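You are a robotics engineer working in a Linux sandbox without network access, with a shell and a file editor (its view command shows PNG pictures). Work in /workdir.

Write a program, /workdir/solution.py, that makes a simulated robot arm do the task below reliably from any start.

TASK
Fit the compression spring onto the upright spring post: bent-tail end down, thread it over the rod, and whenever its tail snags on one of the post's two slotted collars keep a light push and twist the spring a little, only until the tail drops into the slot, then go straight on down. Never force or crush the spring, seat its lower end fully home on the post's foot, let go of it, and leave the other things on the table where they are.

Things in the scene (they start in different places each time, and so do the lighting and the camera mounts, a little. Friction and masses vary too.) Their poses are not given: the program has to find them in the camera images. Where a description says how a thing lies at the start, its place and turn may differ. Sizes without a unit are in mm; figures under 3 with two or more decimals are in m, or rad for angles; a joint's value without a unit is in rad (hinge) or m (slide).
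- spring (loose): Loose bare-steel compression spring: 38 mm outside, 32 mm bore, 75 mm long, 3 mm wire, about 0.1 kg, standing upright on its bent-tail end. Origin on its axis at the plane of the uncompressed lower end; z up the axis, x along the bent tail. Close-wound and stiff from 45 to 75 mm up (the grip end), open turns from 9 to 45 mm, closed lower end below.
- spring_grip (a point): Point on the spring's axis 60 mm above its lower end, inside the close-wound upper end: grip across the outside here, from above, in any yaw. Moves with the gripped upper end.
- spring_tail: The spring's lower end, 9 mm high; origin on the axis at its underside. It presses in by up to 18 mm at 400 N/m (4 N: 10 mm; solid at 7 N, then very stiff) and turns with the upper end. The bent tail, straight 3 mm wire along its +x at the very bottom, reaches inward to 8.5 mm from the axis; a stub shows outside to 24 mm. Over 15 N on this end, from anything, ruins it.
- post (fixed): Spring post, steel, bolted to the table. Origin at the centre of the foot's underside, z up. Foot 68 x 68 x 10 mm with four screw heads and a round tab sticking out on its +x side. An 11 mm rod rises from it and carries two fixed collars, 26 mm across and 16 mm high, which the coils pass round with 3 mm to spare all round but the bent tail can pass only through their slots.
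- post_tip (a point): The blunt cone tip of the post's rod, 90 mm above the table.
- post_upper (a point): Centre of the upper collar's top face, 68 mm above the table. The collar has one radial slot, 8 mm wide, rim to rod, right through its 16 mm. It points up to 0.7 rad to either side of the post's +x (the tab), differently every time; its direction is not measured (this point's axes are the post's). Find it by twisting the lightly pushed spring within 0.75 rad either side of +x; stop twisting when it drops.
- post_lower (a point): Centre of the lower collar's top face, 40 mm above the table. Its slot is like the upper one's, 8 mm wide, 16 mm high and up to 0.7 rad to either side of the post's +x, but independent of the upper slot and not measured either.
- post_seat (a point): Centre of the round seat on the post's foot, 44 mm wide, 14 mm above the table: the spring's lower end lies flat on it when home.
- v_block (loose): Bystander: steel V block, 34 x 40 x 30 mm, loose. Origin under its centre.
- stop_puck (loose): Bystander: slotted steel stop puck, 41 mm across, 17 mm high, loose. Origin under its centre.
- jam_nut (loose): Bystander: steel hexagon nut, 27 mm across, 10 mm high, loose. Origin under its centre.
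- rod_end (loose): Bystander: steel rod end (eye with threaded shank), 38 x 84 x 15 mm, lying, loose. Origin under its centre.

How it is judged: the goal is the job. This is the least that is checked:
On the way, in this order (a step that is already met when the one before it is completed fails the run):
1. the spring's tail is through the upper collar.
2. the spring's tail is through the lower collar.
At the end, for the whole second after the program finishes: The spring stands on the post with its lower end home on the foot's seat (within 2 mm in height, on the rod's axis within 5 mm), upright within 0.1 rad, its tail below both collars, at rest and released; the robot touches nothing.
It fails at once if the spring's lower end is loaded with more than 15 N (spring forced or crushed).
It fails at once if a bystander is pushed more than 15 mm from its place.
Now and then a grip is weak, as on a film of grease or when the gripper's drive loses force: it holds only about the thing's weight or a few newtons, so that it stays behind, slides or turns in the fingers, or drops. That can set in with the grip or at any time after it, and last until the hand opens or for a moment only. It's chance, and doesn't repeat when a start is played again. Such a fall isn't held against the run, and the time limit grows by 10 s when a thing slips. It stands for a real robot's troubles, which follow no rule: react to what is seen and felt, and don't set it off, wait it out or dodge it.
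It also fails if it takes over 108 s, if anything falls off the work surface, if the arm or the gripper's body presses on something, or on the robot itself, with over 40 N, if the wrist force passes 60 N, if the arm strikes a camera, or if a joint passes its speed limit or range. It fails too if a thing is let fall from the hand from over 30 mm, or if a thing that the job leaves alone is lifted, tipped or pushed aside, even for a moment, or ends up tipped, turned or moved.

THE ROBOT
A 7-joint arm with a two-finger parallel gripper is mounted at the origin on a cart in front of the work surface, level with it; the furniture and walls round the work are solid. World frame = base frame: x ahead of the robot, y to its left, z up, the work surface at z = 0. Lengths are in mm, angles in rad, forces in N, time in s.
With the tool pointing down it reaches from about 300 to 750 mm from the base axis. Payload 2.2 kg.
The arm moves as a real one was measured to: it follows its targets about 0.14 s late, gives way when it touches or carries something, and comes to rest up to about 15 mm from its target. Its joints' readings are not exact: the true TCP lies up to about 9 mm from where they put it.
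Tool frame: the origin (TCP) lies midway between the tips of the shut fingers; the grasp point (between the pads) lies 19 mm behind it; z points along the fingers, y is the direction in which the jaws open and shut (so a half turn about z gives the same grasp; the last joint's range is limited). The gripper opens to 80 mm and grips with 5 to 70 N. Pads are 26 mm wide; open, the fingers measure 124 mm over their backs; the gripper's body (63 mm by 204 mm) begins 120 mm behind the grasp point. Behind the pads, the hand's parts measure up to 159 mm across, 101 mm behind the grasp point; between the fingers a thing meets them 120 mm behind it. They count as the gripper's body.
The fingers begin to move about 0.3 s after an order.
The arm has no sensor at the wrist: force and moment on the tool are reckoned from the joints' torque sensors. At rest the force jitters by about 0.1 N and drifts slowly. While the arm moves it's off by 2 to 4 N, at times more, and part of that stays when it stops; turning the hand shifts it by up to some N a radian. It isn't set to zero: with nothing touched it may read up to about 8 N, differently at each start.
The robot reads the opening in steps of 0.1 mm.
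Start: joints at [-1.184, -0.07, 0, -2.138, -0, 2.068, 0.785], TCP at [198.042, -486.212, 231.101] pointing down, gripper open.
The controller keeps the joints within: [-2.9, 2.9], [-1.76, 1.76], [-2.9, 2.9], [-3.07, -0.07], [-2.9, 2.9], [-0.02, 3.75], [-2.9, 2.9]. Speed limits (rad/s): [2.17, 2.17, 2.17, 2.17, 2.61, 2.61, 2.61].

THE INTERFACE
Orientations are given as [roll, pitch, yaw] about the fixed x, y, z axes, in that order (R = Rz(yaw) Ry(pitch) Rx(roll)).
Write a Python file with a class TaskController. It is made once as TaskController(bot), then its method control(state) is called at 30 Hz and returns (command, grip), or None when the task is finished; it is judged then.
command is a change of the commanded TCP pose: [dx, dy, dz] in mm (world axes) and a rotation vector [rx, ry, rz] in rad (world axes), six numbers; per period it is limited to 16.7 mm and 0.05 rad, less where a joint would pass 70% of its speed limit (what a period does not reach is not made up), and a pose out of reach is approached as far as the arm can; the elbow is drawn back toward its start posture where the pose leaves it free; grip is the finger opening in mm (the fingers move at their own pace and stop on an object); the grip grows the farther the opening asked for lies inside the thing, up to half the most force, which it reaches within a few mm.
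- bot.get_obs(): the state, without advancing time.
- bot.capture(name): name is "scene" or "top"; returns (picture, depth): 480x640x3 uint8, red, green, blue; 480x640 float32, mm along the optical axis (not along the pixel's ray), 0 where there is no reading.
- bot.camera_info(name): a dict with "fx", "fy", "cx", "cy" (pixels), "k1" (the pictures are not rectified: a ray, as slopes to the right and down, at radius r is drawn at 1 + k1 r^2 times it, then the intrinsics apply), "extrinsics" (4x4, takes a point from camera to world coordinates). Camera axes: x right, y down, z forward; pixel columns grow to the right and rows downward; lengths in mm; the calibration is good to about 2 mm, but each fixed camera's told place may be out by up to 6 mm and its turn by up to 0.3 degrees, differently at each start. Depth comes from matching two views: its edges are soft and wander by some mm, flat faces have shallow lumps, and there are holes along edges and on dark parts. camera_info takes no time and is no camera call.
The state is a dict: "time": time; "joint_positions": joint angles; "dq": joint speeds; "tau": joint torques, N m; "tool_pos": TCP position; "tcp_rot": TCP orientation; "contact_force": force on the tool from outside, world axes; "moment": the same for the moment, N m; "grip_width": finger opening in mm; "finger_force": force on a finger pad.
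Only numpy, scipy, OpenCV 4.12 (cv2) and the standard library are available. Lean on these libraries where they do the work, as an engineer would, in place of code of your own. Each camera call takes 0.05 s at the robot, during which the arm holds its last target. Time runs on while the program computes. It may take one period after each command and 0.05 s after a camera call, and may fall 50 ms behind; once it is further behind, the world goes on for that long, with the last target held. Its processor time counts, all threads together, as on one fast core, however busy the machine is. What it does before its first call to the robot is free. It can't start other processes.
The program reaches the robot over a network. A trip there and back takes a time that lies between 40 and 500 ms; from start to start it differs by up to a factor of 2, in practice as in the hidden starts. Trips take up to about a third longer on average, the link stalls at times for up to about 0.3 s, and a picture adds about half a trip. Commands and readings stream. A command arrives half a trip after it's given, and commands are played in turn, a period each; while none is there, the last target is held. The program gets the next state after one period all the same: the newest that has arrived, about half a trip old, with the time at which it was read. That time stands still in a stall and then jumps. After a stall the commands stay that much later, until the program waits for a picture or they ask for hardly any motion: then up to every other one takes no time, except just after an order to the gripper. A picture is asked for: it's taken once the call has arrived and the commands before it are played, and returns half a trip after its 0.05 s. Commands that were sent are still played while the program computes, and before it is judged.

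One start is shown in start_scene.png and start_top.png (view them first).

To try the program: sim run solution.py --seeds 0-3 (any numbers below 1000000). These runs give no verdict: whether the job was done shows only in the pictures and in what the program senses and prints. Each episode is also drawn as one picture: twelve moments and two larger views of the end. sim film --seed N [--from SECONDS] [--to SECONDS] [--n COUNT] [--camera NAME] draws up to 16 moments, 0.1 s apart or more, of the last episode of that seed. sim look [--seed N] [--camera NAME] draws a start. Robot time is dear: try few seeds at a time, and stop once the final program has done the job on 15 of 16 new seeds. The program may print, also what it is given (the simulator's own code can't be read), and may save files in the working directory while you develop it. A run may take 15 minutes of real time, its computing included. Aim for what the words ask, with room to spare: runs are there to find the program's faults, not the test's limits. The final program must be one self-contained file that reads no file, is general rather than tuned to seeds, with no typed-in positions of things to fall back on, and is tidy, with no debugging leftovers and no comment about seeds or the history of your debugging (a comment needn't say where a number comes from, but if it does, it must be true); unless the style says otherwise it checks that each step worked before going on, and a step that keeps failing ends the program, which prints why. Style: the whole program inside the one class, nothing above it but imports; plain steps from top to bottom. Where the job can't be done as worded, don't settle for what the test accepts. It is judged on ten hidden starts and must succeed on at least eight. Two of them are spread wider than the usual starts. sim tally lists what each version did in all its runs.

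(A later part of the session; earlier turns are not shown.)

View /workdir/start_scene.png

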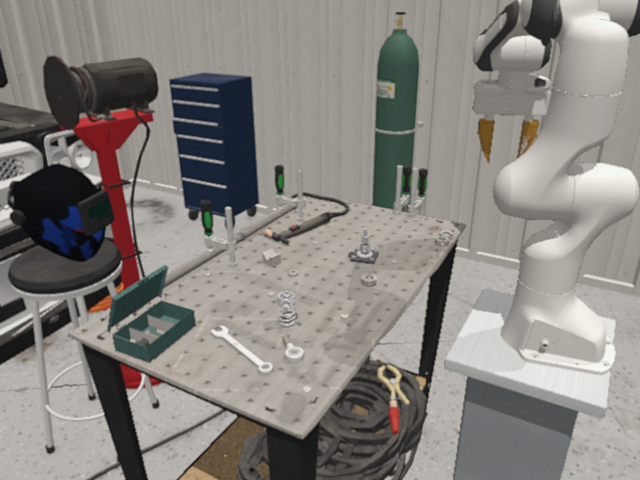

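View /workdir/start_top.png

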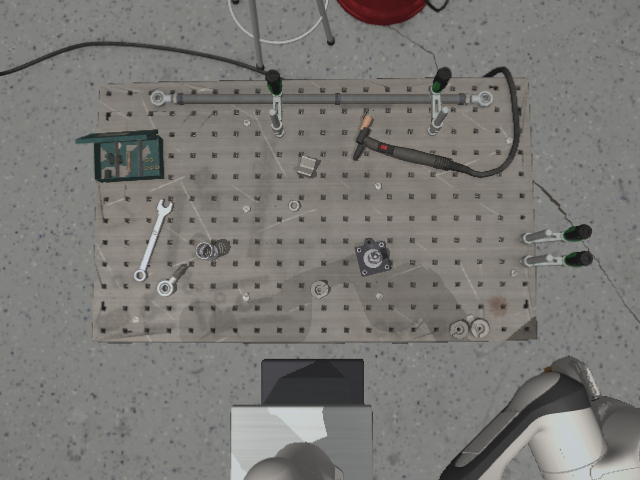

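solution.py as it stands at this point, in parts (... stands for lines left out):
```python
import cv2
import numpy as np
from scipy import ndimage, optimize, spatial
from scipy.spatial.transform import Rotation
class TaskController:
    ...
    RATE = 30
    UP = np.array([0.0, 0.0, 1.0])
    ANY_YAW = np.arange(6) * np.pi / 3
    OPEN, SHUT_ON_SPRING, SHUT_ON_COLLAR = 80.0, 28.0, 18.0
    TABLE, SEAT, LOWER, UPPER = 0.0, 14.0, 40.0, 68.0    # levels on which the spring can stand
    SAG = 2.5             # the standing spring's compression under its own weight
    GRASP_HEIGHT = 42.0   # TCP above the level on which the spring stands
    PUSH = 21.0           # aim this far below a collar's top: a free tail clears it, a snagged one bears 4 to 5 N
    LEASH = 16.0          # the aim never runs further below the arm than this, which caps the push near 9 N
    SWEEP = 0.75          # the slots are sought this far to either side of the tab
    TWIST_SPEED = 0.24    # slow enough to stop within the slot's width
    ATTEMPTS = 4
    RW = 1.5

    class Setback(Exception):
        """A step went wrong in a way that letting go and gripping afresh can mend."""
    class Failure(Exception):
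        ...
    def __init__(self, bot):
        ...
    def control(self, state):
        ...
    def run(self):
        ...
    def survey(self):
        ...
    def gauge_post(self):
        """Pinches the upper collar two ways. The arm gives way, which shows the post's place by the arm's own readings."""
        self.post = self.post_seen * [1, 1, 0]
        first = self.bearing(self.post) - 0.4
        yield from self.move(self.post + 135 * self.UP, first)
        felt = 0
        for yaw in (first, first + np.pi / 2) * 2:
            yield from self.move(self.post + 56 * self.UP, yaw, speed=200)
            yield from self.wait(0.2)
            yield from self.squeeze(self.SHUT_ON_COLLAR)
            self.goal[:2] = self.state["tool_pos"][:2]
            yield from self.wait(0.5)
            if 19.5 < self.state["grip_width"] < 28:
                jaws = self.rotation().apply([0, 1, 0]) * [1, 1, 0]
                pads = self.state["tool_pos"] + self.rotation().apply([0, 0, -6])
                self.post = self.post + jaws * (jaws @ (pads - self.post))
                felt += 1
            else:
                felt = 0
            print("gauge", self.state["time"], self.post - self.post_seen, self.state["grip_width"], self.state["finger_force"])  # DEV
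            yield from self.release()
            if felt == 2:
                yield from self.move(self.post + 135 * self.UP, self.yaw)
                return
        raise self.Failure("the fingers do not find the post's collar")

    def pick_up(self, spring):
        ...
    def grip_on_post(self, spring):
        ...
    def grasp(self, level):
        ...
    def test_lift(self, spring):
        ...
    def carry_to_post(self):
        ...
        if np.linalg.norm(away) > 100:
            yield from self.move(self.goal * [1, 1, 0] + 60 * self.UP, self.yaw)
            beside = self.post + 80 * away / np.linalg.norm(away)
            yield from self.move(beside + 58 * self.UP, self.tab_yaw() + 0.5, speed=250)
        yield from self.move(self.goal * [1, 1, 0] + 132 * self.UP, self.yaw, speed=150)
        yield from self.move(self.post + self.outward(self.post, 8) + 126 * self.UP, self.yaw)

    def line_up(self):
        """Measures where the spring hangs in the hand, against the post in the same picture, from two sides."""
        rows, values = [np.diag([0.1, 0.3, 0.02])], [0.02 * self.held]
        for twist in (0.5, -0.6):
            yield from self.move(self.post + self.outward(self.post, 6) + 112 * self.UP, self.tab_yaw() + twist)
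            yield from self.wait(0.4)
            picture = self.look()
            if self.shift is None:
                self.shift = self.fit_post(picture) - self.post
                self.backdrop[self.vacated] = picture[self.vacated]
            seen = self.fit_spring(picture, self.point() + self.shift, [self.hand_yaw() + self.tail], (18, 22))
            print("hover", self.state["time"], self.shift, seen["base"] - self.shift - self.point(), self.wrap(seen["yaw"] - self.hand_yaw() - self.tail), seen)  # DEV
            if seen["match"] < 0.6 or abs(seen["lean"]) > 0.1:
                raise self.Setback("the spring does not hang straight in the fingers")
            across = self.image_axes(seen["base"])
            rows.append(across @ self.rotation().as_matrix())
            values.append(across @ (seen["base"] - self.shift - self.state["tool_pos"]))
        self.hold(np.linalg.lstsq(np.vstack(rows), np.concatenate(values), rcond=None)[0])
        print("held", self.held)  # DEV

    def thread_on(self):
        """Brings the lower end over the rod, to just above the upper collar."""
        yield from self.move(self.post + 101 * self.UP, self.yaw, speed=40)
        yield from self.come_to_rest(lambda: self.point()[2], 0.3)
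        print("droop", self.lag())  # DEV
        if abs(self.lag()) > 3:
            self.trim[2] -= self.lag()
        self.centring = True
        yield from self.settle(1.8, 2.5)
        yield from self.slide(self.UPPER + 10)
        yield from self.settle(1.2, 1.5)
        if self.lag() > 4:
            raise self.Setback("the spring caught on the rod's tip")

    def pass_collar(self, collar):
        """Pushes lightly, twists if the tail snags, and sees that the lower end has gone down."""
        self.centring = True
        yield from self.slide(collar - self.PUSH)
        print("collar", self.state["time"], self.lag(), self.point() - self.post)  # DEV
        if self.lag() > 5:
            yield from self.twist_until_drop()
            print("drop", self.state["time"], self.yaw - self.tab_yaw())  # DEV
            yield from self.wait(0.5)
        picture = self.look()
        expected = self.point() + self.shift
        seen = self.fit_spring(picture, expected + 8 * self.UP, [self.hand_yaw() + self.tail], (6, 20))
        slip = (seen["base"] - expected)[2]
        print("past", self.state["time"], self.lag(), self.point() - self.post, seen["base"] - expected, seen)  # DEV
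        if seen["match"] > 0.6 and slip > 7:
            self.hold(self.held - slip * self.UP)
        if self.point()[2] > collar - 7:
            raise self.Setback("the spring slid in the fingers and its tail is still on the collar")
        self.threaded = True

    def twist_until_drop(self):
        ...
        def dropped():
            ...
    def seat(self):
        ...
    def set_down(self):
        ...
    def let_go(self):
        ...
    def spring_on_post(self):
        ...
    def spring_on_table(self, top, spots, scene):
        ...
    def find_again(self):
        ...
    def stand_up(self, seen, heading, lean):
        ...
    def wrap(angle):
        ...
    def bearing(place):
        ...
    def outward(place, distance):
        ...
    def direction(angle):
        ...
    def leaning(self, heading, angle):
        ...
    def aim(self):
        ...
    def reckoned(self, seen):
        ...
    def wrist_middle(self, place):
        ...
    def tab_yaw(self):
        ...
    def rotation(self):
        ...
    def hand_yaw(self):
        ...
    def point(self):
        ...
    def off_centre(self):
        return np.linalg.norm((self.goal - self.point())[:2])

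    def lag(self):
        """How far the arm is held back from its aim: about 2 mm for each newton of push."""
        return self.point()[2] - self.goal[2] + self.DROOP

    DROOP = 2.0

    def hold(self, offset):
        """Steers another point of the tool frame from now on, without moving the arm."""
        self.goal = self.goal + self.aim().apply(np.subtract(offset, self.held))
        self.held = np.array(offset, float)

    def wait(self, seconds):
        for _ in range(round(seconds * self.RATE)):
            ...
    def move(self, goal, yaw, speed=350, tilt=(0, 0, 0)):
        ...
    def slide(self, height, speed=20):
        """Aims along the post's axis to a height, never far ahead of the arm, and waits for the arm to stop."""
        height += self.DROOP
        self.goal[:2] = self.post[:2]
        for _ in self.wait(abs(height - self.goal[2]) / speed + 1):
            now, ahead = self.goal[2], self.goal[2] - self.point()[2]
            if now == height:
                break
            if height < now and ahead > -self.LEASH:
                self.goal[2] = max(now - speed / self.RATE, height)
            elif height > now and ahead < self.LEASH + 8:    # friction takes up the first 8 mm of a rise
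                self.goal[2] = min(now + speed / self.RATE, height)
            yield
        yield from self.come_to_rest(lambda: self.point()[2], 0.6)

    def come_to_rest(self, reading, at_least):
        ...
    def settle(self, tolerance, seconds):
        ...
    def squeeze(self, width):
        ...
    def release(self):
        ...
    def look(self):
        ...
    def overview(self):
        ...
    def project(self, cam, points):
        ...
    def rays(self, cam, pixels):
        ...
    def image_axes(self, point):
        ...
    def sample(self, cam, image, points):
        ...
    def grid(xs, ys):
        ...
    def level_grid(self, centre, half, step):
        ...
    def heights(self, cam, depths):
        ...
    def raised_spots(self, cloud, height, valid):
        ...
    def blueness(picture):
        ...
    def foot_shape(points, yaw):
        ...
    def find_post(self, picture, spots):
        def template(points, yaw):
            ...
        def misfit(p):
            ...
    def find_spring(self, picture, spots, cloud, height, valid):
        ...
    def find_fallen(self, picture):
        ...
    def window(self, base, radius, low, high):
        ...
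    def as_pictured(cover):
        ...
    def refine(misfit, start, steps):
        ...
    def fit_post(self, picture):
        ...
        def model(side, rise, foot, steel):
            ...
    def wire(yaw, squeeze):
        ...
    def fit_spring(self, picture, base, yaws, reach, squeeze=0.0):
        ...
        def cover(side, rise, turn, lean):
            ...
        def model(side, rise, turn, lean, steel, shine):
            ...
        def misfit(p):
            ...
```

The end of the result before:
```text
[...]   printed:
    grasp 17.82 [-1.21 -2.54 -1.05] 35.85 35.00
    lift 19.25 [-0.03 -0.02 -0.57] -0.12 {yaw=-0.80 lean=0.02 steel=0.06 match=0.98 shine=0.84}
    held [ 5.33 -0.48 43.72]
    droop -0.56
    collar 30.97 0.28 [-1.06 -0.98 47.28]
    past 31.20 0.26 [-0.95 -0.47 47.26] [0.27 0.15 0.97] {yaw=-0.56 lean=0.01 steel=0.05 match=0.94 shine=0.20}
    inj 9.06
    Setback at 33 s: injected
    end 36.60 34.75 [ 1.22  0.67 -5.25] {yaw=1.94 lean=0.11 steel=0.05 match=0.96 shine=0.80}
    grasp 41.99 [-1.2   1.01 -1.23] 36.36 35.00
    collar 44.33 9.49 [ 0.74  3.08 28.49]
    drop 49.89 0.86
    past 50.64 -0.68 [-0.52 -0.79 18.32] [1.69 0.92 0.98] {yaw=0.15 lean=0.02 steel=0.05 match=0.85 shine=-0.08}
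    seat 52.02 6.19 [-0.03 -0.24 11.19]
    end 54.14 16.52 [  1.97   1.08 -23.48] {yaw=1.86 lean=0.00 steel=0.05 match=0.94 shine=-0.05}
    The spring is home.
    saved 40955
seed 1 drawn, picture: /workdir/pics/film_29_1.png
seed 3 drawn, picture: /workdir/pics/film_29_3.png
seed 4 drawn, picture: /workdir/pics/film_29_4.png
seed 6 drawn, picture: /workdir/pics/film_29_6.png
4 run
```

```bash
cd /workdir; python3 - <<'E'
s=open('solution.py').read()
def rep(a,b):
    global s
    assert s.count(a)==1,(a,s.count(a)); s=s.replace(a,b)
def between(a,b,new):
    global s
    i=s.index(a); j=s.index(b,i); s=s[:i]+new+s[j:]
rep("    LEASH = 16.0          # the aim never runs further below the arm than this, which caps the push near 9 N\n","    LEASH = 13.0          # the aim never runs further below the arm than this, which caps the push near 8 N\n    DROOP = 2.0           # after a free descent with the spring, the arm rests about this far below its aim\n")
rep("    DROOP = 2.0\n\n",""); rep("    RW = 1.5\n",""); rep("self.RW","1.5")
rep("/ speed + 1):","/ speed + 1.5):")
rep('''if 19.5 < self.state["grip_width"] < 28:''','''if 19.5 < self.state["grip_width"] < 26:''')
rep('''seen["match"] > 0.6 and slip > 7''','''seen["match"] > 0.6 and abs(slip) > 7''')
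rep("expected + 8 * self.UP, [self.hand_yaw() + self.tail], (6, 20))","expected + 5 * self.UP, [self.hand_yaw() + self.tail], (6, 22))")
between("    def line_up","    def thread_on",'''    def line_up(self):
        """Measures where the spring hangs in the hand, against the post in the same picture, at two turns."""
        rows, values = [[0.1, 0], [0, 0.3]], [0, 0]    # the jaws centre the spring better than the approach did
        for twist in (0.5, -0.6):
            yield from self.move(self.post + self.outward(self.post, 6) + 112 * self.UP, self.tab_yaw() + twist)
            yield from self.wait(0.4)
            picture = self.look()
            if self.shift is None:
                self.shift = self.fit_post(picture) - self.post
                self.backdrop[self.vacated] = picture[self.vacated]
            seen = self.fit_spring(picture, self.point() + self.shift, [self.hand_yaw() + self.tail], (18, 22))
            print("hover", self.state["time"], self.shift, seen["base"] - self.shift - self.point(), seen)  # DEV
            if seen["match"] < 0.6 or abs(seen["lean"]) > 0.11:
                raise self.Setback("the spring does not hang straight in the fingers")
            offset = self.rotation().inv().apply(seen["base"] - self.shift - self.point())
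            right, up = self.rotation().inv().apply(self.image_axes(seen["base"]))
            rows.append(right[:2])
            values.append(right @ offset)
        sideways = np.linalg.lstsq(rows, values, rcond=None)[0]
        self.hold(self.held + np.r_[sideways, (up @ offset - up[:2] @ sideways) / up[2]])
        print("held", self.held)  # DEV

''')
open('solution.py','w').write(s)
E
cat solution.py
```

```text
import cv2
import numpy as np
from scipy import ndimage, optimize, spatial
from scipy.spatial.transform import Rotation


class TaskController:
    """Fits the spring onto the post. Lengths are in mm, angles in rad, times in s.

    The steps are generators that yield once per control period. They steer one point, the TCP
    or, while the spring is held, the centre of its uncompressed lower end. The arm is about as
    soft as the spring, so a push is made by aiming below a collar, and felt as the arm's lag.
    """

    RATE = 30
    UP = np.array([0.0, 0.0, 1.0])
    ANY_YAW = np.arange(6) * np.pi / 3
    OPEN, SHUT_ON_SPRING, SHUT_ON_COLLAR = 80.0, 28.0, 18.0
    TABLE, SEAT, LOWER, UPPER = 0.0, 14.0, 40.0, 68.0    # levels on which the spring can stand
    SAG = 2.5             # the standing spring's compression under its own weight
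    GRASP_HEIGHT = 42.0   # TCP above the level on which the spring stands
    PUSH = 21.0           # aim this far below a collar's top: a free tail clears it, a snagged one bears 4 to 5 N
    LEASH = 13.0          # the aim never runs further below the arm than this, which caps the push near 8 N
    DROOP = 2.0           # after a free descent with the spring, the arm rests about this far below its aim
    SWEEP = 0.75          # the slots are sought this far to either side of the tab
    TWIST_SPEED = 0.24    # slow enough to stop within the slot's width
    ATTEMPTS = 4

    class Setback(Exception):
        """A step went wrong in a way that letting go and gripping afresh can mend."""

    class Failure(Exception):
        """The job cannot go on."""

    def __init__(self, bot):
        self.bot = bot
        self.cams = {name: bot.camera_info(name) for name in ("top", "scene")}
        self.state = bot.get_obs()
        self.fresh = True                           # false while the link stalls
        self.goal = self.state["tool_pos"].copy()   # where the steered point shall be
        self.yaw = self.state["tcp_rot"][2]
        self.tilt = np.zeros(3)                     # rotation vector of the hand away from pointing down
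        self.sent = (self.goal.copy(), self.aim())
        self.held = np.zeros(3)                     # the steered point in the tool frame
        self.trim = np.zeros(3)                     # makes up for the arm's friction while centring
        self.centring = self.carrying = False
        self.threaded = False                       # the tail is through the upper collar
        self.grip = self.OPEN
        self.steel = 0.06                           # how much bluer steel looks than the table
        self.shift = None                           # the scene camera's error at the post
        self.plan = self.run()

    def control(self, state):
        self.fresh = state["time"] > self.state["time"]
        self.state = state
        try:
            if self.carrying and state["grip_width"] < self.SHUT_ON_SPRING + 3:
                self.carrying = False
                self.plan.throw(self.Setback("the spring has left the fingers"))
            else:
                next(self.plan)
        except StopIteration:
            return None
        except (self.Failure, self.Setback) as reason:
            print("Stopped:", reason)
            return None
        if self.centring and self.fresh:
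            error = (self.goal - self.point())[:2]
            if self.threaded:    # the collars guide the spring now: do not fight them
                error -= np.clip(error, -1.2, 1.2)
            self.trim[:2] = np.clip(self.trim[:2] + 1.5 * error / self.RATE, -14, 14)
        target = self.goal + self.trim - self.aim().apply(self.held)
        step, turn = target - self.sent[0], (self.aim() * self.sent[1].inv()).as_rotvec()
        share = 1 / max(1, np.linalg.norm(step) / 15, np.linalg.norm(turn) / 0.048)
        self.sent = (self.sent[0] + share * step, Rotation.from_rotvec(share * turn) * self.sent[1])
        return share * np.r_[step, turn], self.grip

    # ------------------------------------------------------------------ the job

    def run(self):
        spring = self.survey()
        yield from self.gauge_post()
        self.spot = self.reckoned(spring["seen"])
        for _ in range(self.ATTEMPTS):
            try:
                if spring["level"] == self.TABLE:
                    yield from self.pick_up(spring)
                    yield from self.test_lift(spring)
                else:
                    yield from self.grip_on_post(spring)
                if not self.threaded:
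                    yield from self.carry_to_post()
                    yield from self.line_up()
                    yield from self.thread_on()
                    yield from self.pass_collar(self.UPPER)
                yield from self.pass_collar(self.LOWER)
                yield from self.seat()
            except self.Setback as reason:
                print(f"Setback at {self.state['time']:.0f} s:", reason)
                yield from self.set_down()
            yield from self.let_go()
            spring = self.spring_on_post() if self.threaded else (yield from self.find_again())
            if spring["level"] == self.SEAT:
                print("The spring is home.")
                return
        raise self.Failure(f"the spring is not home after {self.ATTEMPTS} attempts")

    def survey(self):
        """Finds the post and the spring while the arm is out of the way."""
        top, spots, scene = self.overview()
        self.post_seen, self.post_yaw = self.find_post(top, spots)
        table = np.median(scene[0][self.window(self.post_seen, 150, 0, 0)[0]], axis=(0, 1))
        self.table = self.blueness(table)
        self.backdrop = np.full(scene[0].shape, table, np.float32)
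        spring = self.spring_on_table(top, spots, scene)
        if spring is None:
            raise self.Failure("no standing spring is in sight")
        self.first_top = top
        self.vacated = self.window(spring["base"], 28, 0, 75)[0]
        self.backdrop = scene[0].copy()
        self.backdrop[self.vacated] = table
        return spring

    def gauge_post(self):
        """Pinches the upper collar two ways. The arm gives way, which shows the post's place by the arm's own readings."""
        self.post = self.post_seen * [1, 1, 0]
        first = self.bearing(self.post) - 0.4
        yield from self.move(self.post + 135 * self.UP, first)
        felt = 0
        for yaw in (first, first + np.pi / 2) * 2:
            yield from self.move(self.post + 56 * self.UP, yaw, speed=200)
            yield from self.wait(0.2)
            yield from self.squeeze(self.SHUT_ON_COLLAR)
            self.goal[:2] = self.state["tool_pos"][:2]
            yield from self.wait(0.5)
            if 19.5 < self.state["grip_width"] < 26:
                jaws = self.rotation().apply([0, 1, 0]) * [1, 1, 0]
                pads = self.state["tool_pos"] + self.rotation().apply([0, 0, -6])
                self.post = self.post + jaws * (jaws @ (pads - self.post))
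                felt += 1
            else:
                felt = 0
            print("gauge", self.state["time"], self.post - self.post_seen, self.state["grip_width"], self.state["finger_force"])  # DEV
            yield from self.release()
            if felt == 2:
                yield from self.move(self.post + 135 * self.UP, self.yaw)
                return
        raise self.Failure("the fingers do not find the post's collar")

    def pick_up(self, spring):
        """Grips the standing spring, turned so that the wrist has room to twist it at the post."""
        place = self.reckoned(spring["seen"])
        yaws = self.wrist_middle(place) + np.linspace(-2.5, 2.5, 101)
        at_post = self.wrap(self.wrist_middle(self.post) - (self.post_yaw + yaws - spring["yaw"]))
        # Jaws along the tail bear a snag's moment squarely.
        cost = abs(np.cos(yaws - spring["yaw"])) + 0.03 * abs(yaws - self.yaw) + 10 * np.maximum(abs(at_post) - 1.6, 0)
        if np.linalg.norm(place - self.post) < 90:
            cost += 3 * abs(np.sin(yaws - self.bearing(place - self.post)))
        yaw = yaws[cost.argmin()]
        self.threaded = False
        yield from self.move(place + self.outward(place, 8) + 125 * self.UP, yaw)
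        yield from self.move(place + 100 * self.UP, yaw)
        self.centring = True
        yield from self.move(place + self.GRASP_HEIGHT * self.UP, yaw, 70)
        yield from self.settle(1.2, 1.0)
        yield from self.grasp(self.TABLE)
        self.tail, self.sweep = spring["yaw"] - self.hand_yaw(), self.SWEEP

    def grip_on_post(self, spring):
        """Grips the spring on a collar. The jaws take out its lean along the camera's view; the hand follows the rest."""
        right = self.image_axes(self.post)[0]
        middle = self.wrist_middle(self.post)
        yaw = middle + self.wrap(2 * (self.bearing(right) - middle)) / 2
        tilt = self.leaning(self.bearing(right), spring["lean"])
        axis = Rotation.from_rotvec(tilt).apply(self.UP)
        base = self.post + spring["side"] * right + spring["level"] * self.UP
        self.threaded = False
        yield from self.move(base + self.outward(base, 8) + 125 * axis, yaw, tilt=tilt)
        yield from self.move(base + 100 * axis, yaw, tilt=tilt)
        self.centring = True
        yield from self.move(base + self.GRASP_HEIGHT * axis, yaw, 70, tilt)
        yield from self.settle(1.2, 1.0)
        self.threaded = spring["level"] == self.LOWER
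        yield from self.grasp(spring["level"])
        yield from self.move(self.post + spring["level"] * self.UP, yaw)
        # The spring may have turned unseen, so the slots are sought twice as far.
        self.tail, self.sweep = self.post_yaw - yaw, 2 * self.SWEEP

    def grasp(self, level):
        """Closes on the spring that stands on a level, and steers its lower end from then on."""
        self.centring = False
        yield from self.squeeze(self.SHUT_ON_SPRING)
        if not 32 < self.state["grip_width"] < 41:
            raise self.Setback("the fingers have not closed on the spring")
        self.hold([0, 0, self.state["tool_pos"][2] - level + self.SAG])
        self.carrying = True
        print("grasp", self.state["time"], self.point() - self.goal, self.state["grip_width"], self.state["finger_force"])  # DEV

    def test_lift(self, spring):
        """Lifts a little, sees that the spring came along, and takes a second look at its tail."""
        start = self.point()
        yield from self.move(self.goal + 30 * self.UP, self.yaw, speed=80)
        yield from self.wait(0.3)
        picture = self.look()
        expected = spring["base"] + self.point() - start
        seen = self.fit_spring(picture, expected, [self.hand_yaw() + self.tail], (12, 28))
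        slip = (expected - seen["base"])[2]
        print("lift", self.state["time"], seen["base"] - expected, self.wrap(seen["yaw"] - self.hand_yaw() - self.tail), seen)  # DEV
        if seen["match"] < 0.6:
            raise self.Setback("the lifted spring cannot be seen")
        if abs(slip) > 4 or abs(seen["lean"]) > 0.1:
            self.hold(self.held + slip * self.UP)
            raise self.Setback("the spring slipped as it was lifted")
        self.tail += self.wrap(seen["yaw"] - self.hand_yaw() - self.tail) / 2

    def carry_to_post(self):
        """Clears the bystanders, then climbs over the rod's tip."""
        self.trim[:] = 0
        away = (self.goal - self.post) * [1, 1, 0]
        if np.linalg.norm(away) > 100:
            yield from self.move(self.goal * [1, 1, 0] + 60 * self.UP, self.yaw)
            beside = self.post + 80 * away / np.linalg.norm(away)
            yield from self.move(beside + 58 * self.UP, self.tab_yaw() + 0.5, speed=250)
        yield from self.move(self.goal * [1, 1, 0] + 132 * self.UP, self.yaw, speed=150)
        yield from self.move(self.post + self.outward(self.post, 8) + 126 * self.UP, self.yaw)

    def line_up(self):
        """Measures where the spring hangs in the hand, against the post in the same picture, at two turns."""
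        rows, values = [[0.1, 0], [0, 0.3]], [0, 0]    # the jaws centre the spring better than the approach did
        for twist in (0.5, -0.6):
            yield from self.move(self.post + self.outward(self.post, 6) + 112 * self.UP, self.tab_yaw() + twist)
            yield from self.wait(0.4)
            picture = self.look()
            if self.shift is None:
                self.shift = self.fit_post(picture) - self.post
                self.backdrop[self.vacated] = picture[self.vacated]
            seen = self.fit_spring(picture, self.point() + self.shift, [self.hand_yaw() + self.tail], (18, 22))
            print("hover", self.state["time"], self.shift, seen["base"] - self.shift - self.point(), seen)  # DEV
            if seen["match"] < 0.6 or abs(seen["lean"]) > 0.11:
                raise self.Setback("the spring does not hang straight in the fingers")
            offset = self.rotation().inv().apply(seen["base"] - self.shift - self.point())
            right, up = self.rotation().inv().apply(self.image_axes(seen["base"]))
            rows.append(right[:2])
            values.append(right @ offset)
        sideways = np.linalg.lstsq(rows, values, rcond=None)[0]
        self.hold(self.held + np.r_[sideways, (up @ offset - up[:2] @ sideways) / up[2]])
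        print("held", self.held)  # DEV

    def thread_on(self):
        """Brings the lower end over the rod, to just above the upper collar."""
        yield from self.move(self.post + 101 * self.UP, self.yaw, speed=40)
        yield from self.come_to_rest(lambda: self.point()[2], 0.3)
        print("droop", self.lag())  # DEV
        if abs(self.lag()) > 3:
            self.trim[2] -= self.lag()
        self.centring = True
        yield from self.settle(1.8, 2.5)
        yield from self.slide(self.UPPER + 10)
        yield from self.settle(1.2, 1.5)
        if self.lag() > 4:
            raise self.Setback("the spring caught on the rod's tip")

    def pass_collar(self, collar):
        """Pushes lightly, twists if the tail snags, and sees that the lower end has gone down."""
        self.centring = True
        yield from self.slide(collar - self.PUSH)
        print("collar", self.state["time"], self.lag(), self.point() - self.post)  # DEV
        if self.lag() > 5:
            yield from self.twist_until_drop()
            print("drop", self.state["time"], self.yaw - self.tab_yaw())  # DEV
            yield from self.wait(0.5)
        picture = self.look()
        expected = self.point() + self.shift
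        seen = self.fit_spring(picture, expected + 5 * self.UP, [self.hand_yaw() + self.tail], (6, 22))
        slip = (seen["base"] - expected)[2]
        print("past", self.state["time"], self.lag(), self.point() - self.post, seen["base"] - expected, seen)  # DEV
        if seen["match"] > 0.6 and abs(slip) > 7:
            self.hold(self.held - slip * self.UP)
        if self.point()[2] > collar - 7:
            raise self.Setback("the spring slid in the fingers and its tail is still on the collar")
< truncated lines 281-543 >
...elf.come_to_rest(lambda: self.state["grip_width"], 0.6)

    def release(self):
        self.grip = self.OPEN
        for _ in self.wait(3):
            if self.state["grip_width"] > 55:
                return
            yield
        raise self.Failure("the gripper does not open")

    def look(self):
        picture = self.bot.capture("scene")[0]
        self.state = self.bot.get_obs()
        return picture

    def overview(self):
        top = [self.bot.capture("top") for _ in range(2)]
        scene = self.bot.capture("scene")
        spots = self.raised_spots(*self.heights("top", [depth for _, depth in top]))
        return top[0][0].astype(np.float32), spots, scene

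    # ------------------------------------------------------------------ cameras

    def project(self, cam, points):
        info = self.cams[cam]
        local = (points - info["extrinsics"][:3, 3]) @ info["extrinsics"][:3, :3]
        ray = local[..., :2] / local[..., 2:]
        ray = ray * (1 + info["k1"] * (ray ** 2).sum(-1, keepdims=True))
        return ray * [info["fx"], info["fy"]] + [info["cx"], info["cy"]]

    def rays(self, cam, pixels):
        info = self.cams[cam]
        ray = (pixels - [info["cx"], info["cy"]]) / [info["fx"], info["fy"]]
        ray = ray / (1 + info["k1"] * (ray ** 2).sum(-1, keepdims=True))
        return np.dstack([ray, np.ones(ray.shape[:2])]) @ info["extrinsics"][:3, :3].T

    def image_axes(self, point):
        view = point - self.cams["scene"]["extrinsics"][:3, 3]
        right = np.cross(view, self.UP)
        axes = np.array([right, np.cross(right, view)])
        return axes / np.linalg.norm(axes, axis=1, keepdims=True)

    def sample(self, cam, image, points):
        pixels = self.project(cam, points).astype(np.float32)
        return cv2.remap(image, pixels, None, cv2.INTER_LINEAR, borderMode=cv2.BORDER_REPLICATE)

    @staticmethod
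    def grid(xs, ys):
        return np.dstack(np.meshgrid(xs, ys))

    def level_grid(self, centre, half, step):
        offsets = np.arange(-half, half + step / 2, step)
        return centre + np.pad(self.grid(offsets, offsets), ((0, 0), (0, 0), (0, 1)))

    def heights(self, cam, depths):
        count = (np.array(depths) > 0).sum(0)
        depth = np.sum(depths, 0) / np.maximum(count, 1)
        rays = self.rays(cam, self.grid(np.arange(640), np.arange(480)))
        cloud = self.cams[cam]["extrinsics"][:3, 3] + rays * depth[..., None]
        valid = count > 0
        table = cloud[::4, ::4][valid[::4, ::4]]
        basis, plane = np.c_[table[:, :2], np.ones(len(table))], np.zeros(3)
        for band in (25, 10, 5):
            near = (np.abs(table[:, 2] - basis @ plane) < band) & (table[:, 0] > 300)
            plane = np.linalg.lstsq(basis[near], table[near, 2], rcond=None)[0]
        return cloud, cloud[..., 2] - cloud[..., :2] @ plane[:2] - plane[2], valid

    def raised_spots(self, cloud, height, valid):
        weight = cv2.GaussianBlur(valid.astype(np.float32), (0, 0), 5)
        smooth = cv2.GaussianBlur((valid * np.clip(height, 0, 150)).astype(np.float32), (0, 0), 5)
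        smooth /= np.maximum(weight, 0.05)
        peaks = (smooth == cv2.dilate(smooth, np.ones((15, 15), np.uint8))) & (smooth > 9) & (smooth < 80)
        spots = []
        for row, col in np.argwhere(peaks):
            near = np.s_[max(row - 3, 0):row + 4, max(col - 3, 0):col + 4]
            if valid[near].any():
                spot = np.median((cloud[near] - height[near][..., None] * self.UP)[valid[near]], axis=0)
                if 250 < np.hypot(*spot[:2]) < 820:
                    spots.append(spot)
        return spots

    @staticmethod
    def blueness(picture):
        log = np.log(picture.astype(np.float32) + 2)
        return log[..., 2] - log[..., 0]

    @staticmethod
    def foot_shape(points, yaw):
        x = points[..., 0] * np.cos(yaw) + points[..., 1] * np.sin(yaw)
        y = points[..., 1] * np.cos(yaw) - points[..., 0] * np.sin(yaw)
        outline = np.minimum(np.maximum(abs(x), abs(y)) - 34, np.hypot(x - 36.5, y) - 11)
        bright = np.minimum(np.hypot(x, y) - 22, np.hypot(abs(x) - 25.5, abs(y) - 25.5) - 4.5)
        return outline, bright

    def find_post(self, picture, spots):
        def template(points, yaw):
            outline, bright = self.foot_shape(points, yaw)
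            return np.clip(0.5 - np.maximum(outline, -bright) / 4, 0, 1).astype(np.float32)

        dark_blue = self.blueness(picture) - 0.15 * np.log(picture[..., 1] + 5)
        around = self.level_grid(np.zeros(3), 52, 2)
        templates = {yaw: template(around, yaw) for yaw in np.arange(-np.pi, np.pi, 0.15)}
        score, centre, yaw = 0, None, 0
        for spot in spots:
            view = self.sample("top", dark_blue, self.level_grid(spot + 10 * self.UP, 72, 2))
            for turn, shape in templates.items():
                _, match, _, at = cv2.minMaxLoc(cv2.matchTemplate(view, shape, cv2.TM_CCOEFF_NORMED))
                if match > score:
                    score, centre, yaw = match, spot + [2 * at[0] - 20, 2 * at[1] - 20, 0], turn
        if score < 0.55:
            raise RuntimeError("the post is not in sight")
        view = self.sample("top", dark_blue, around + centre + 10 * self.UP)

        def misfit(p):
            outline, bright = self.foot_shape(around - [p[0], p[1], 0], p[2])
            return (p[3] + p[4] * np.clip(0.5 - np.maximum(outline, -bright) / 4, 0, 1) - view).ravel()

        fit = optimize.least_squares(misfit, [0, 0, yaw, np.median(view), 0.2], loss="soft_l1", f_scale=0.05).x
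        return centre + [fit[0], fit[1], 0], fit[2]

    def find_spring(self, picture, spots, cloud, height, valid):
        gray = np.log(picture.mean(2) + 5)
        tall = valid & (height > 40) & (height < 200)
        angles = np.linspace(0, 2 * np.pi, 36, endpoint=False)
        circle = np.c_[np.cos(angles), np.sin(angles), 0 * angles]
        score, centre = 0.2, None
        for spot in spots:
            near = height[tall][np.linalg.norm((cloud[tall] - spot)[:, :2], axis=1) < 50]
            if len(near) < 30 or np.percentile(near, 90) > 90:
                continue
            for half, step in ((28, 1), (1, 0.2)):
                trials = self.level_grid(spot, half, step).reshape(-1, 1, 3)
                inner, wire, outer = (self.sample("top", gray, trials + radius * circle + 71 * self.UP)
                                      for radius in (14, 17.5, 21))
                match = (np.clip(wire - inner, -0.3, 0.3) + np.clip(wire - outer, -0.3, 0.3)).mean(1)
                spot = trials[match.argmax(), 0]
            if match.max() > score and np.linalg.norm(spot - self.post_seen) > 50:
                score, centre = match.max(), spot
        self.ring = score  # DEV
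        return centre

    def find_fallen(self, picture):
        """The lower end, heading and lean of a spring that lies on the table or hangs askew on the rod; else None."""
        now, before = (cv2.GaussianBlur(self.blueness(image), (0, 0), 0.7) for image in (picture, self.first_top))
        table = np.median(self.sample("top", now, self.level_grid(self.post_seen, 120, 4)))
        new_steel = np.clip(abs(now - before) - abs(now - table - self.steel), -self.steel, self.steel) / self.steel
        wire = self.wire(0, 0)[::3]
        headings = np.arange(0, 2 * np.pi, 0.1)
        poses = [(self.post_seen + 63 * self.UP, heading, lean) for heading in headings for lean in np.arange(0, 0.8, 0.08)]
        places = self.level_grid(self.post_seen + 19 * self.UP, 500, 4)
        solid = cv2.GaussianBlur(self.sample("top", new_steel, places), (0, 0), 2.5)
        solid[np.linalg.norm(places[..., :2], axis=2) > 750] = -1
        solid[places[..., 0] < 320] = -1
        for place in self.level_grid(places.reshape(-1, 3)[solid.argmax()], 9, 3).reshape(-1, 3):
            poses += [(place - 60 * self.direction(heading), heading, np.pi / 2) for heading in headings]
        turns = Rotation.from_rotvec([self.leaning(heading, lean) for _, heading, lean in poses]).as_matrix()
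        points = np.array([base for base, _, _ in poses])[:, None] + wire @ turns.transpose(0, 2, 1)
        scores = self.sample("top", new_steel, points).mean(1)
        best = scores.argmax()
        self.dbg3 = (new_steel, points[best], scores[best], scores[:630].max(), scores[630:].max())  # DEV
        return poses[best] if scores[best] > 0 and poses[best][2] > 0.25 else None

    def window(self, base, radius, low, high):
        right, up = self.image_axes(base)
        corners = [base + side * radius * right + z * self.UP + edge * radius * 0.6 * up
                   for side in (-1, 1) for z, edge in ((low, -1), (high, 1))]
        pixels = self.project("scene", np.array(corners))
        (left, top), (right, bottom) = np.clip([pixels.min(0), pixels.max(0) + 1], 0, [640, 480]).astype(int)
        fine = self.grid(np.arange(left - 0.25, right - 0.5, 0.5), np.arange(top - 0.25, bottom - 0.5, 0.5))
        return np.s_[top:bottom, left:right], fine

    @staticmethod
    def as_pictured(cover):
        return cv2.resize(cv2.GaussianBlur(cover, (0, 0), 1.0), None, fx=0.5, fy=0.5, interpolation=cv2.INTER_AREA)

    @staticmethod
    def refine(misfit, start, steps):
        return optimize.least_squares(misfit, start, lambda p: optimize.approx_fprime(p, misfit, steps), x_scale=steps,
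                                      loss="soft_l1", f_scale=0.015, max_nfev=8, ftol=2e-3)

    def fit_post(self, picture):
        area, fine = self.window(self.post, 70, -10, 45)
        blue = self.blueness(picture[area])
        blue = np.clip(blue - np.median(blue), -0.02, 0.3)
        weight = np.minimum(picture[area].mean(2) / 80, 1)
        eye, rays = self.cams["scene"]["extrinsics"][:3, 3], self.rays("scene", fine)
        slope = rays[..., :2] / rays[..., 2:]
        right, up = self.image_axes(self.post)

        def model(side, rise, foot, steel):
            base = self.post + side * right + rise * self.UP
            ground = (eye - base)[:2] + slope * (base - eye)[2]
            nearest = -(ground * slope).sum(2, keepdims=True) / (slope ** 2).sum(2, keepdims=True)
            plate = np.min([self.foot_shape(ground + z * slope, self.post_yaw)[0] for z in (0, 5, 10)], axis=0)
            round_parts = [np.linalg.norm(ground + slope * np.clip(nearest, low, high), axis=2) - radius
                           for radius, low, high in ((22, 10, 14), (13, 24, 40), (13, 52, 68), (5.5, 14, 86))]
            bright = np.min(round_parts + [self.foot_shape(ground + 12 * slope, self.post_yaw)[1]], axis=0)
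            plate, bright = np.clip(0.5 - plate / 2, 0, 1), np.clip(0.5 - bright / 2, 0, 1)
            return self.as_pictured(foot * plate * (1 - bright) + steel * bright).astype(np.float32)

        at = cv2.minMaxLoc(cv2.matchTemplate(np.pad(blue, 10), model(0, 0, 0.15, self.steel), cv2.TM_CCOEFF))[3]
        size = np.linalg.norm(self.post - eye) / self.cams["scene"]["fx"]
        fit = self.refine(lambda p: (weight * (model(*p) - blue)).ravel(),
                          [(at[0] - 10) * size, (10 - at[1]) * size / up[2], 0.15, self.steel], [0.3, 0.3, 0.01, 0.01]).x
        self.dbg = (blue, model(*fit))
        return self.post + fit[0] * right + fit[1] * self.UP

    @staticmethod
    def wire(yaw, squeeze):
        turns = np.r_[0, np.arange(-yaw / (2 * np.pi) % (1 / 64), 14, 1 / 64)]
        z = np.interp(turns, [0, 2, 5, 14], [1.5 + squeeze, 7 + squeeze, 47, 73.5])
        radius = np.r_[np.full(len(turns), 17.5), np.arange(10, 23)]
        angle = yaw + 2 * np.pi * np.pad(turns, (0, 13))
        return np.c_[radius * np.cos(angle), radius * np.sin(angle), np.pad(z, (0, 13), constant_values=z[0])]

    def fit_spring(self, picture, base, yaws, reach, squeeze=0.0):
        area, fine = self.window(base, 28 + reach[0], -reach[1], 75 + reach[1])
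        blue, gray = self.blueness(picture[area]), picture[area].mean(2)
        behind, behind_gray = self.blueness(self.backdrop[area]), self.backdrop[area].mean(2) + 1
        weight = np.minimum(gray / 130, 1)
        weight[ndimage.binary_dilation((blue < self.table - 0.06) & (blue < behind - 0.03))] = 0
        weight[(blue > self.table + 0.14) & (blue > behind + 0.05)] = 0
        right, up = self.image_axes(base)
        size = np.linalg.norm(base - self.cams["scene"]["extrinsics"][:3, 3]) / self.cams["scene"]["fx"]

        def cover(side, rise, turn, lean):
            wire = self.wire(turn, squeeze)
            pixels = self.project("scene", base + wire + (side + lean * wire[:, 2:]) * right + rise * self.UP)
            box = ((fine > pixels.min(0) - 1.5) & (fine < pixels.max(0) + 1.5)).all(2)
            gap = np.full(box.shape, np.inf)
            gap[box] = spatial.cKDTree(pixels, balanced_tree=False).query(fine[box], distance_upper_bound=1.5)[0]
            return self.as_pictured(np.clip(0.5 + 2 * (1.5 / size - gap), 0, 1))

        def model(side, rise, turn, lean, steel, shine):
            shape = cover(side, rise, turn, lean)
            share = shape / (shape + (1 - shape) * behind_gray / (130 * np.exp(np.tanh(shine))))
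            return behind + share * (self.table + steel - behind)

        def misfit(p):
            return np.r_[(weight * (model(*p) - blue)).ravel(), 0.2 * p[3], 2 * (p[4] - self.steel), 0.08 * p[5]]

        contrast = weight * np.clip(self.table + self.steel - behind, -0.1, 0.1)
        evidence = np.clip(weight * (blue - behind), -1.5 * abs(contrast), 1.5 * abs(contrast))
        cols, rows = (np.array(reach) / size).astype(int) + 1
        overlap, energy = (np.pad(image, ((rows, rows), (cols, cols))).astype(np.float32)
                           for image in (evidence * contrast, contrast ** 2))
        fits = []
        for turn in yaws:
            shape = cover(0, 0, turn, 0).astype(np.float32)
            gain = 2 * cv2.matchTemplate(overlap, shape, cv2.TM_CCORR) - cv2.matchTemplate(energy, shape ** 2, cv2.TM_CCORR)
            col, row = cv2.minMaxLoc(gain)[3]
            start = [(col - cols) * size, (rows - row) * size / up[2], turn, 0, self.steel, 0]
            fits.append(self.refine(misfit, start, [0.2, 0.2, 0.05, 0.005, 0.005, 0.1]))
        best = min(fits, key=lambda fit: fit.cost)
        side, rise, turn, lean, steel, shine = best.x
        pictured = model(*best.x)
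        expected, found = weight * (pictured - behind), weight * (blue - behind)
        inside = cover(side, rise, turn, lean) > 0.02
        match = np.sum(expected * found) / (max(np.sum(expected ** 2), np.sum(found[inside] ** 2)) + 1e-6)
        self.dbg = ((blue - self.table) * (weight > 0), (pictured - self.table) * (weight > 0))
        self.dbg2 = [(round(self.wrap(f.x[2]), 2), round(f.cost * 1e3, 1)) for f in fits]
        return {"base": base + side * right + rise * self.UP, "yaw": self.wrap(turn), "lean": lean, "steel": steel,
                "match": match, "shine": shine}
```

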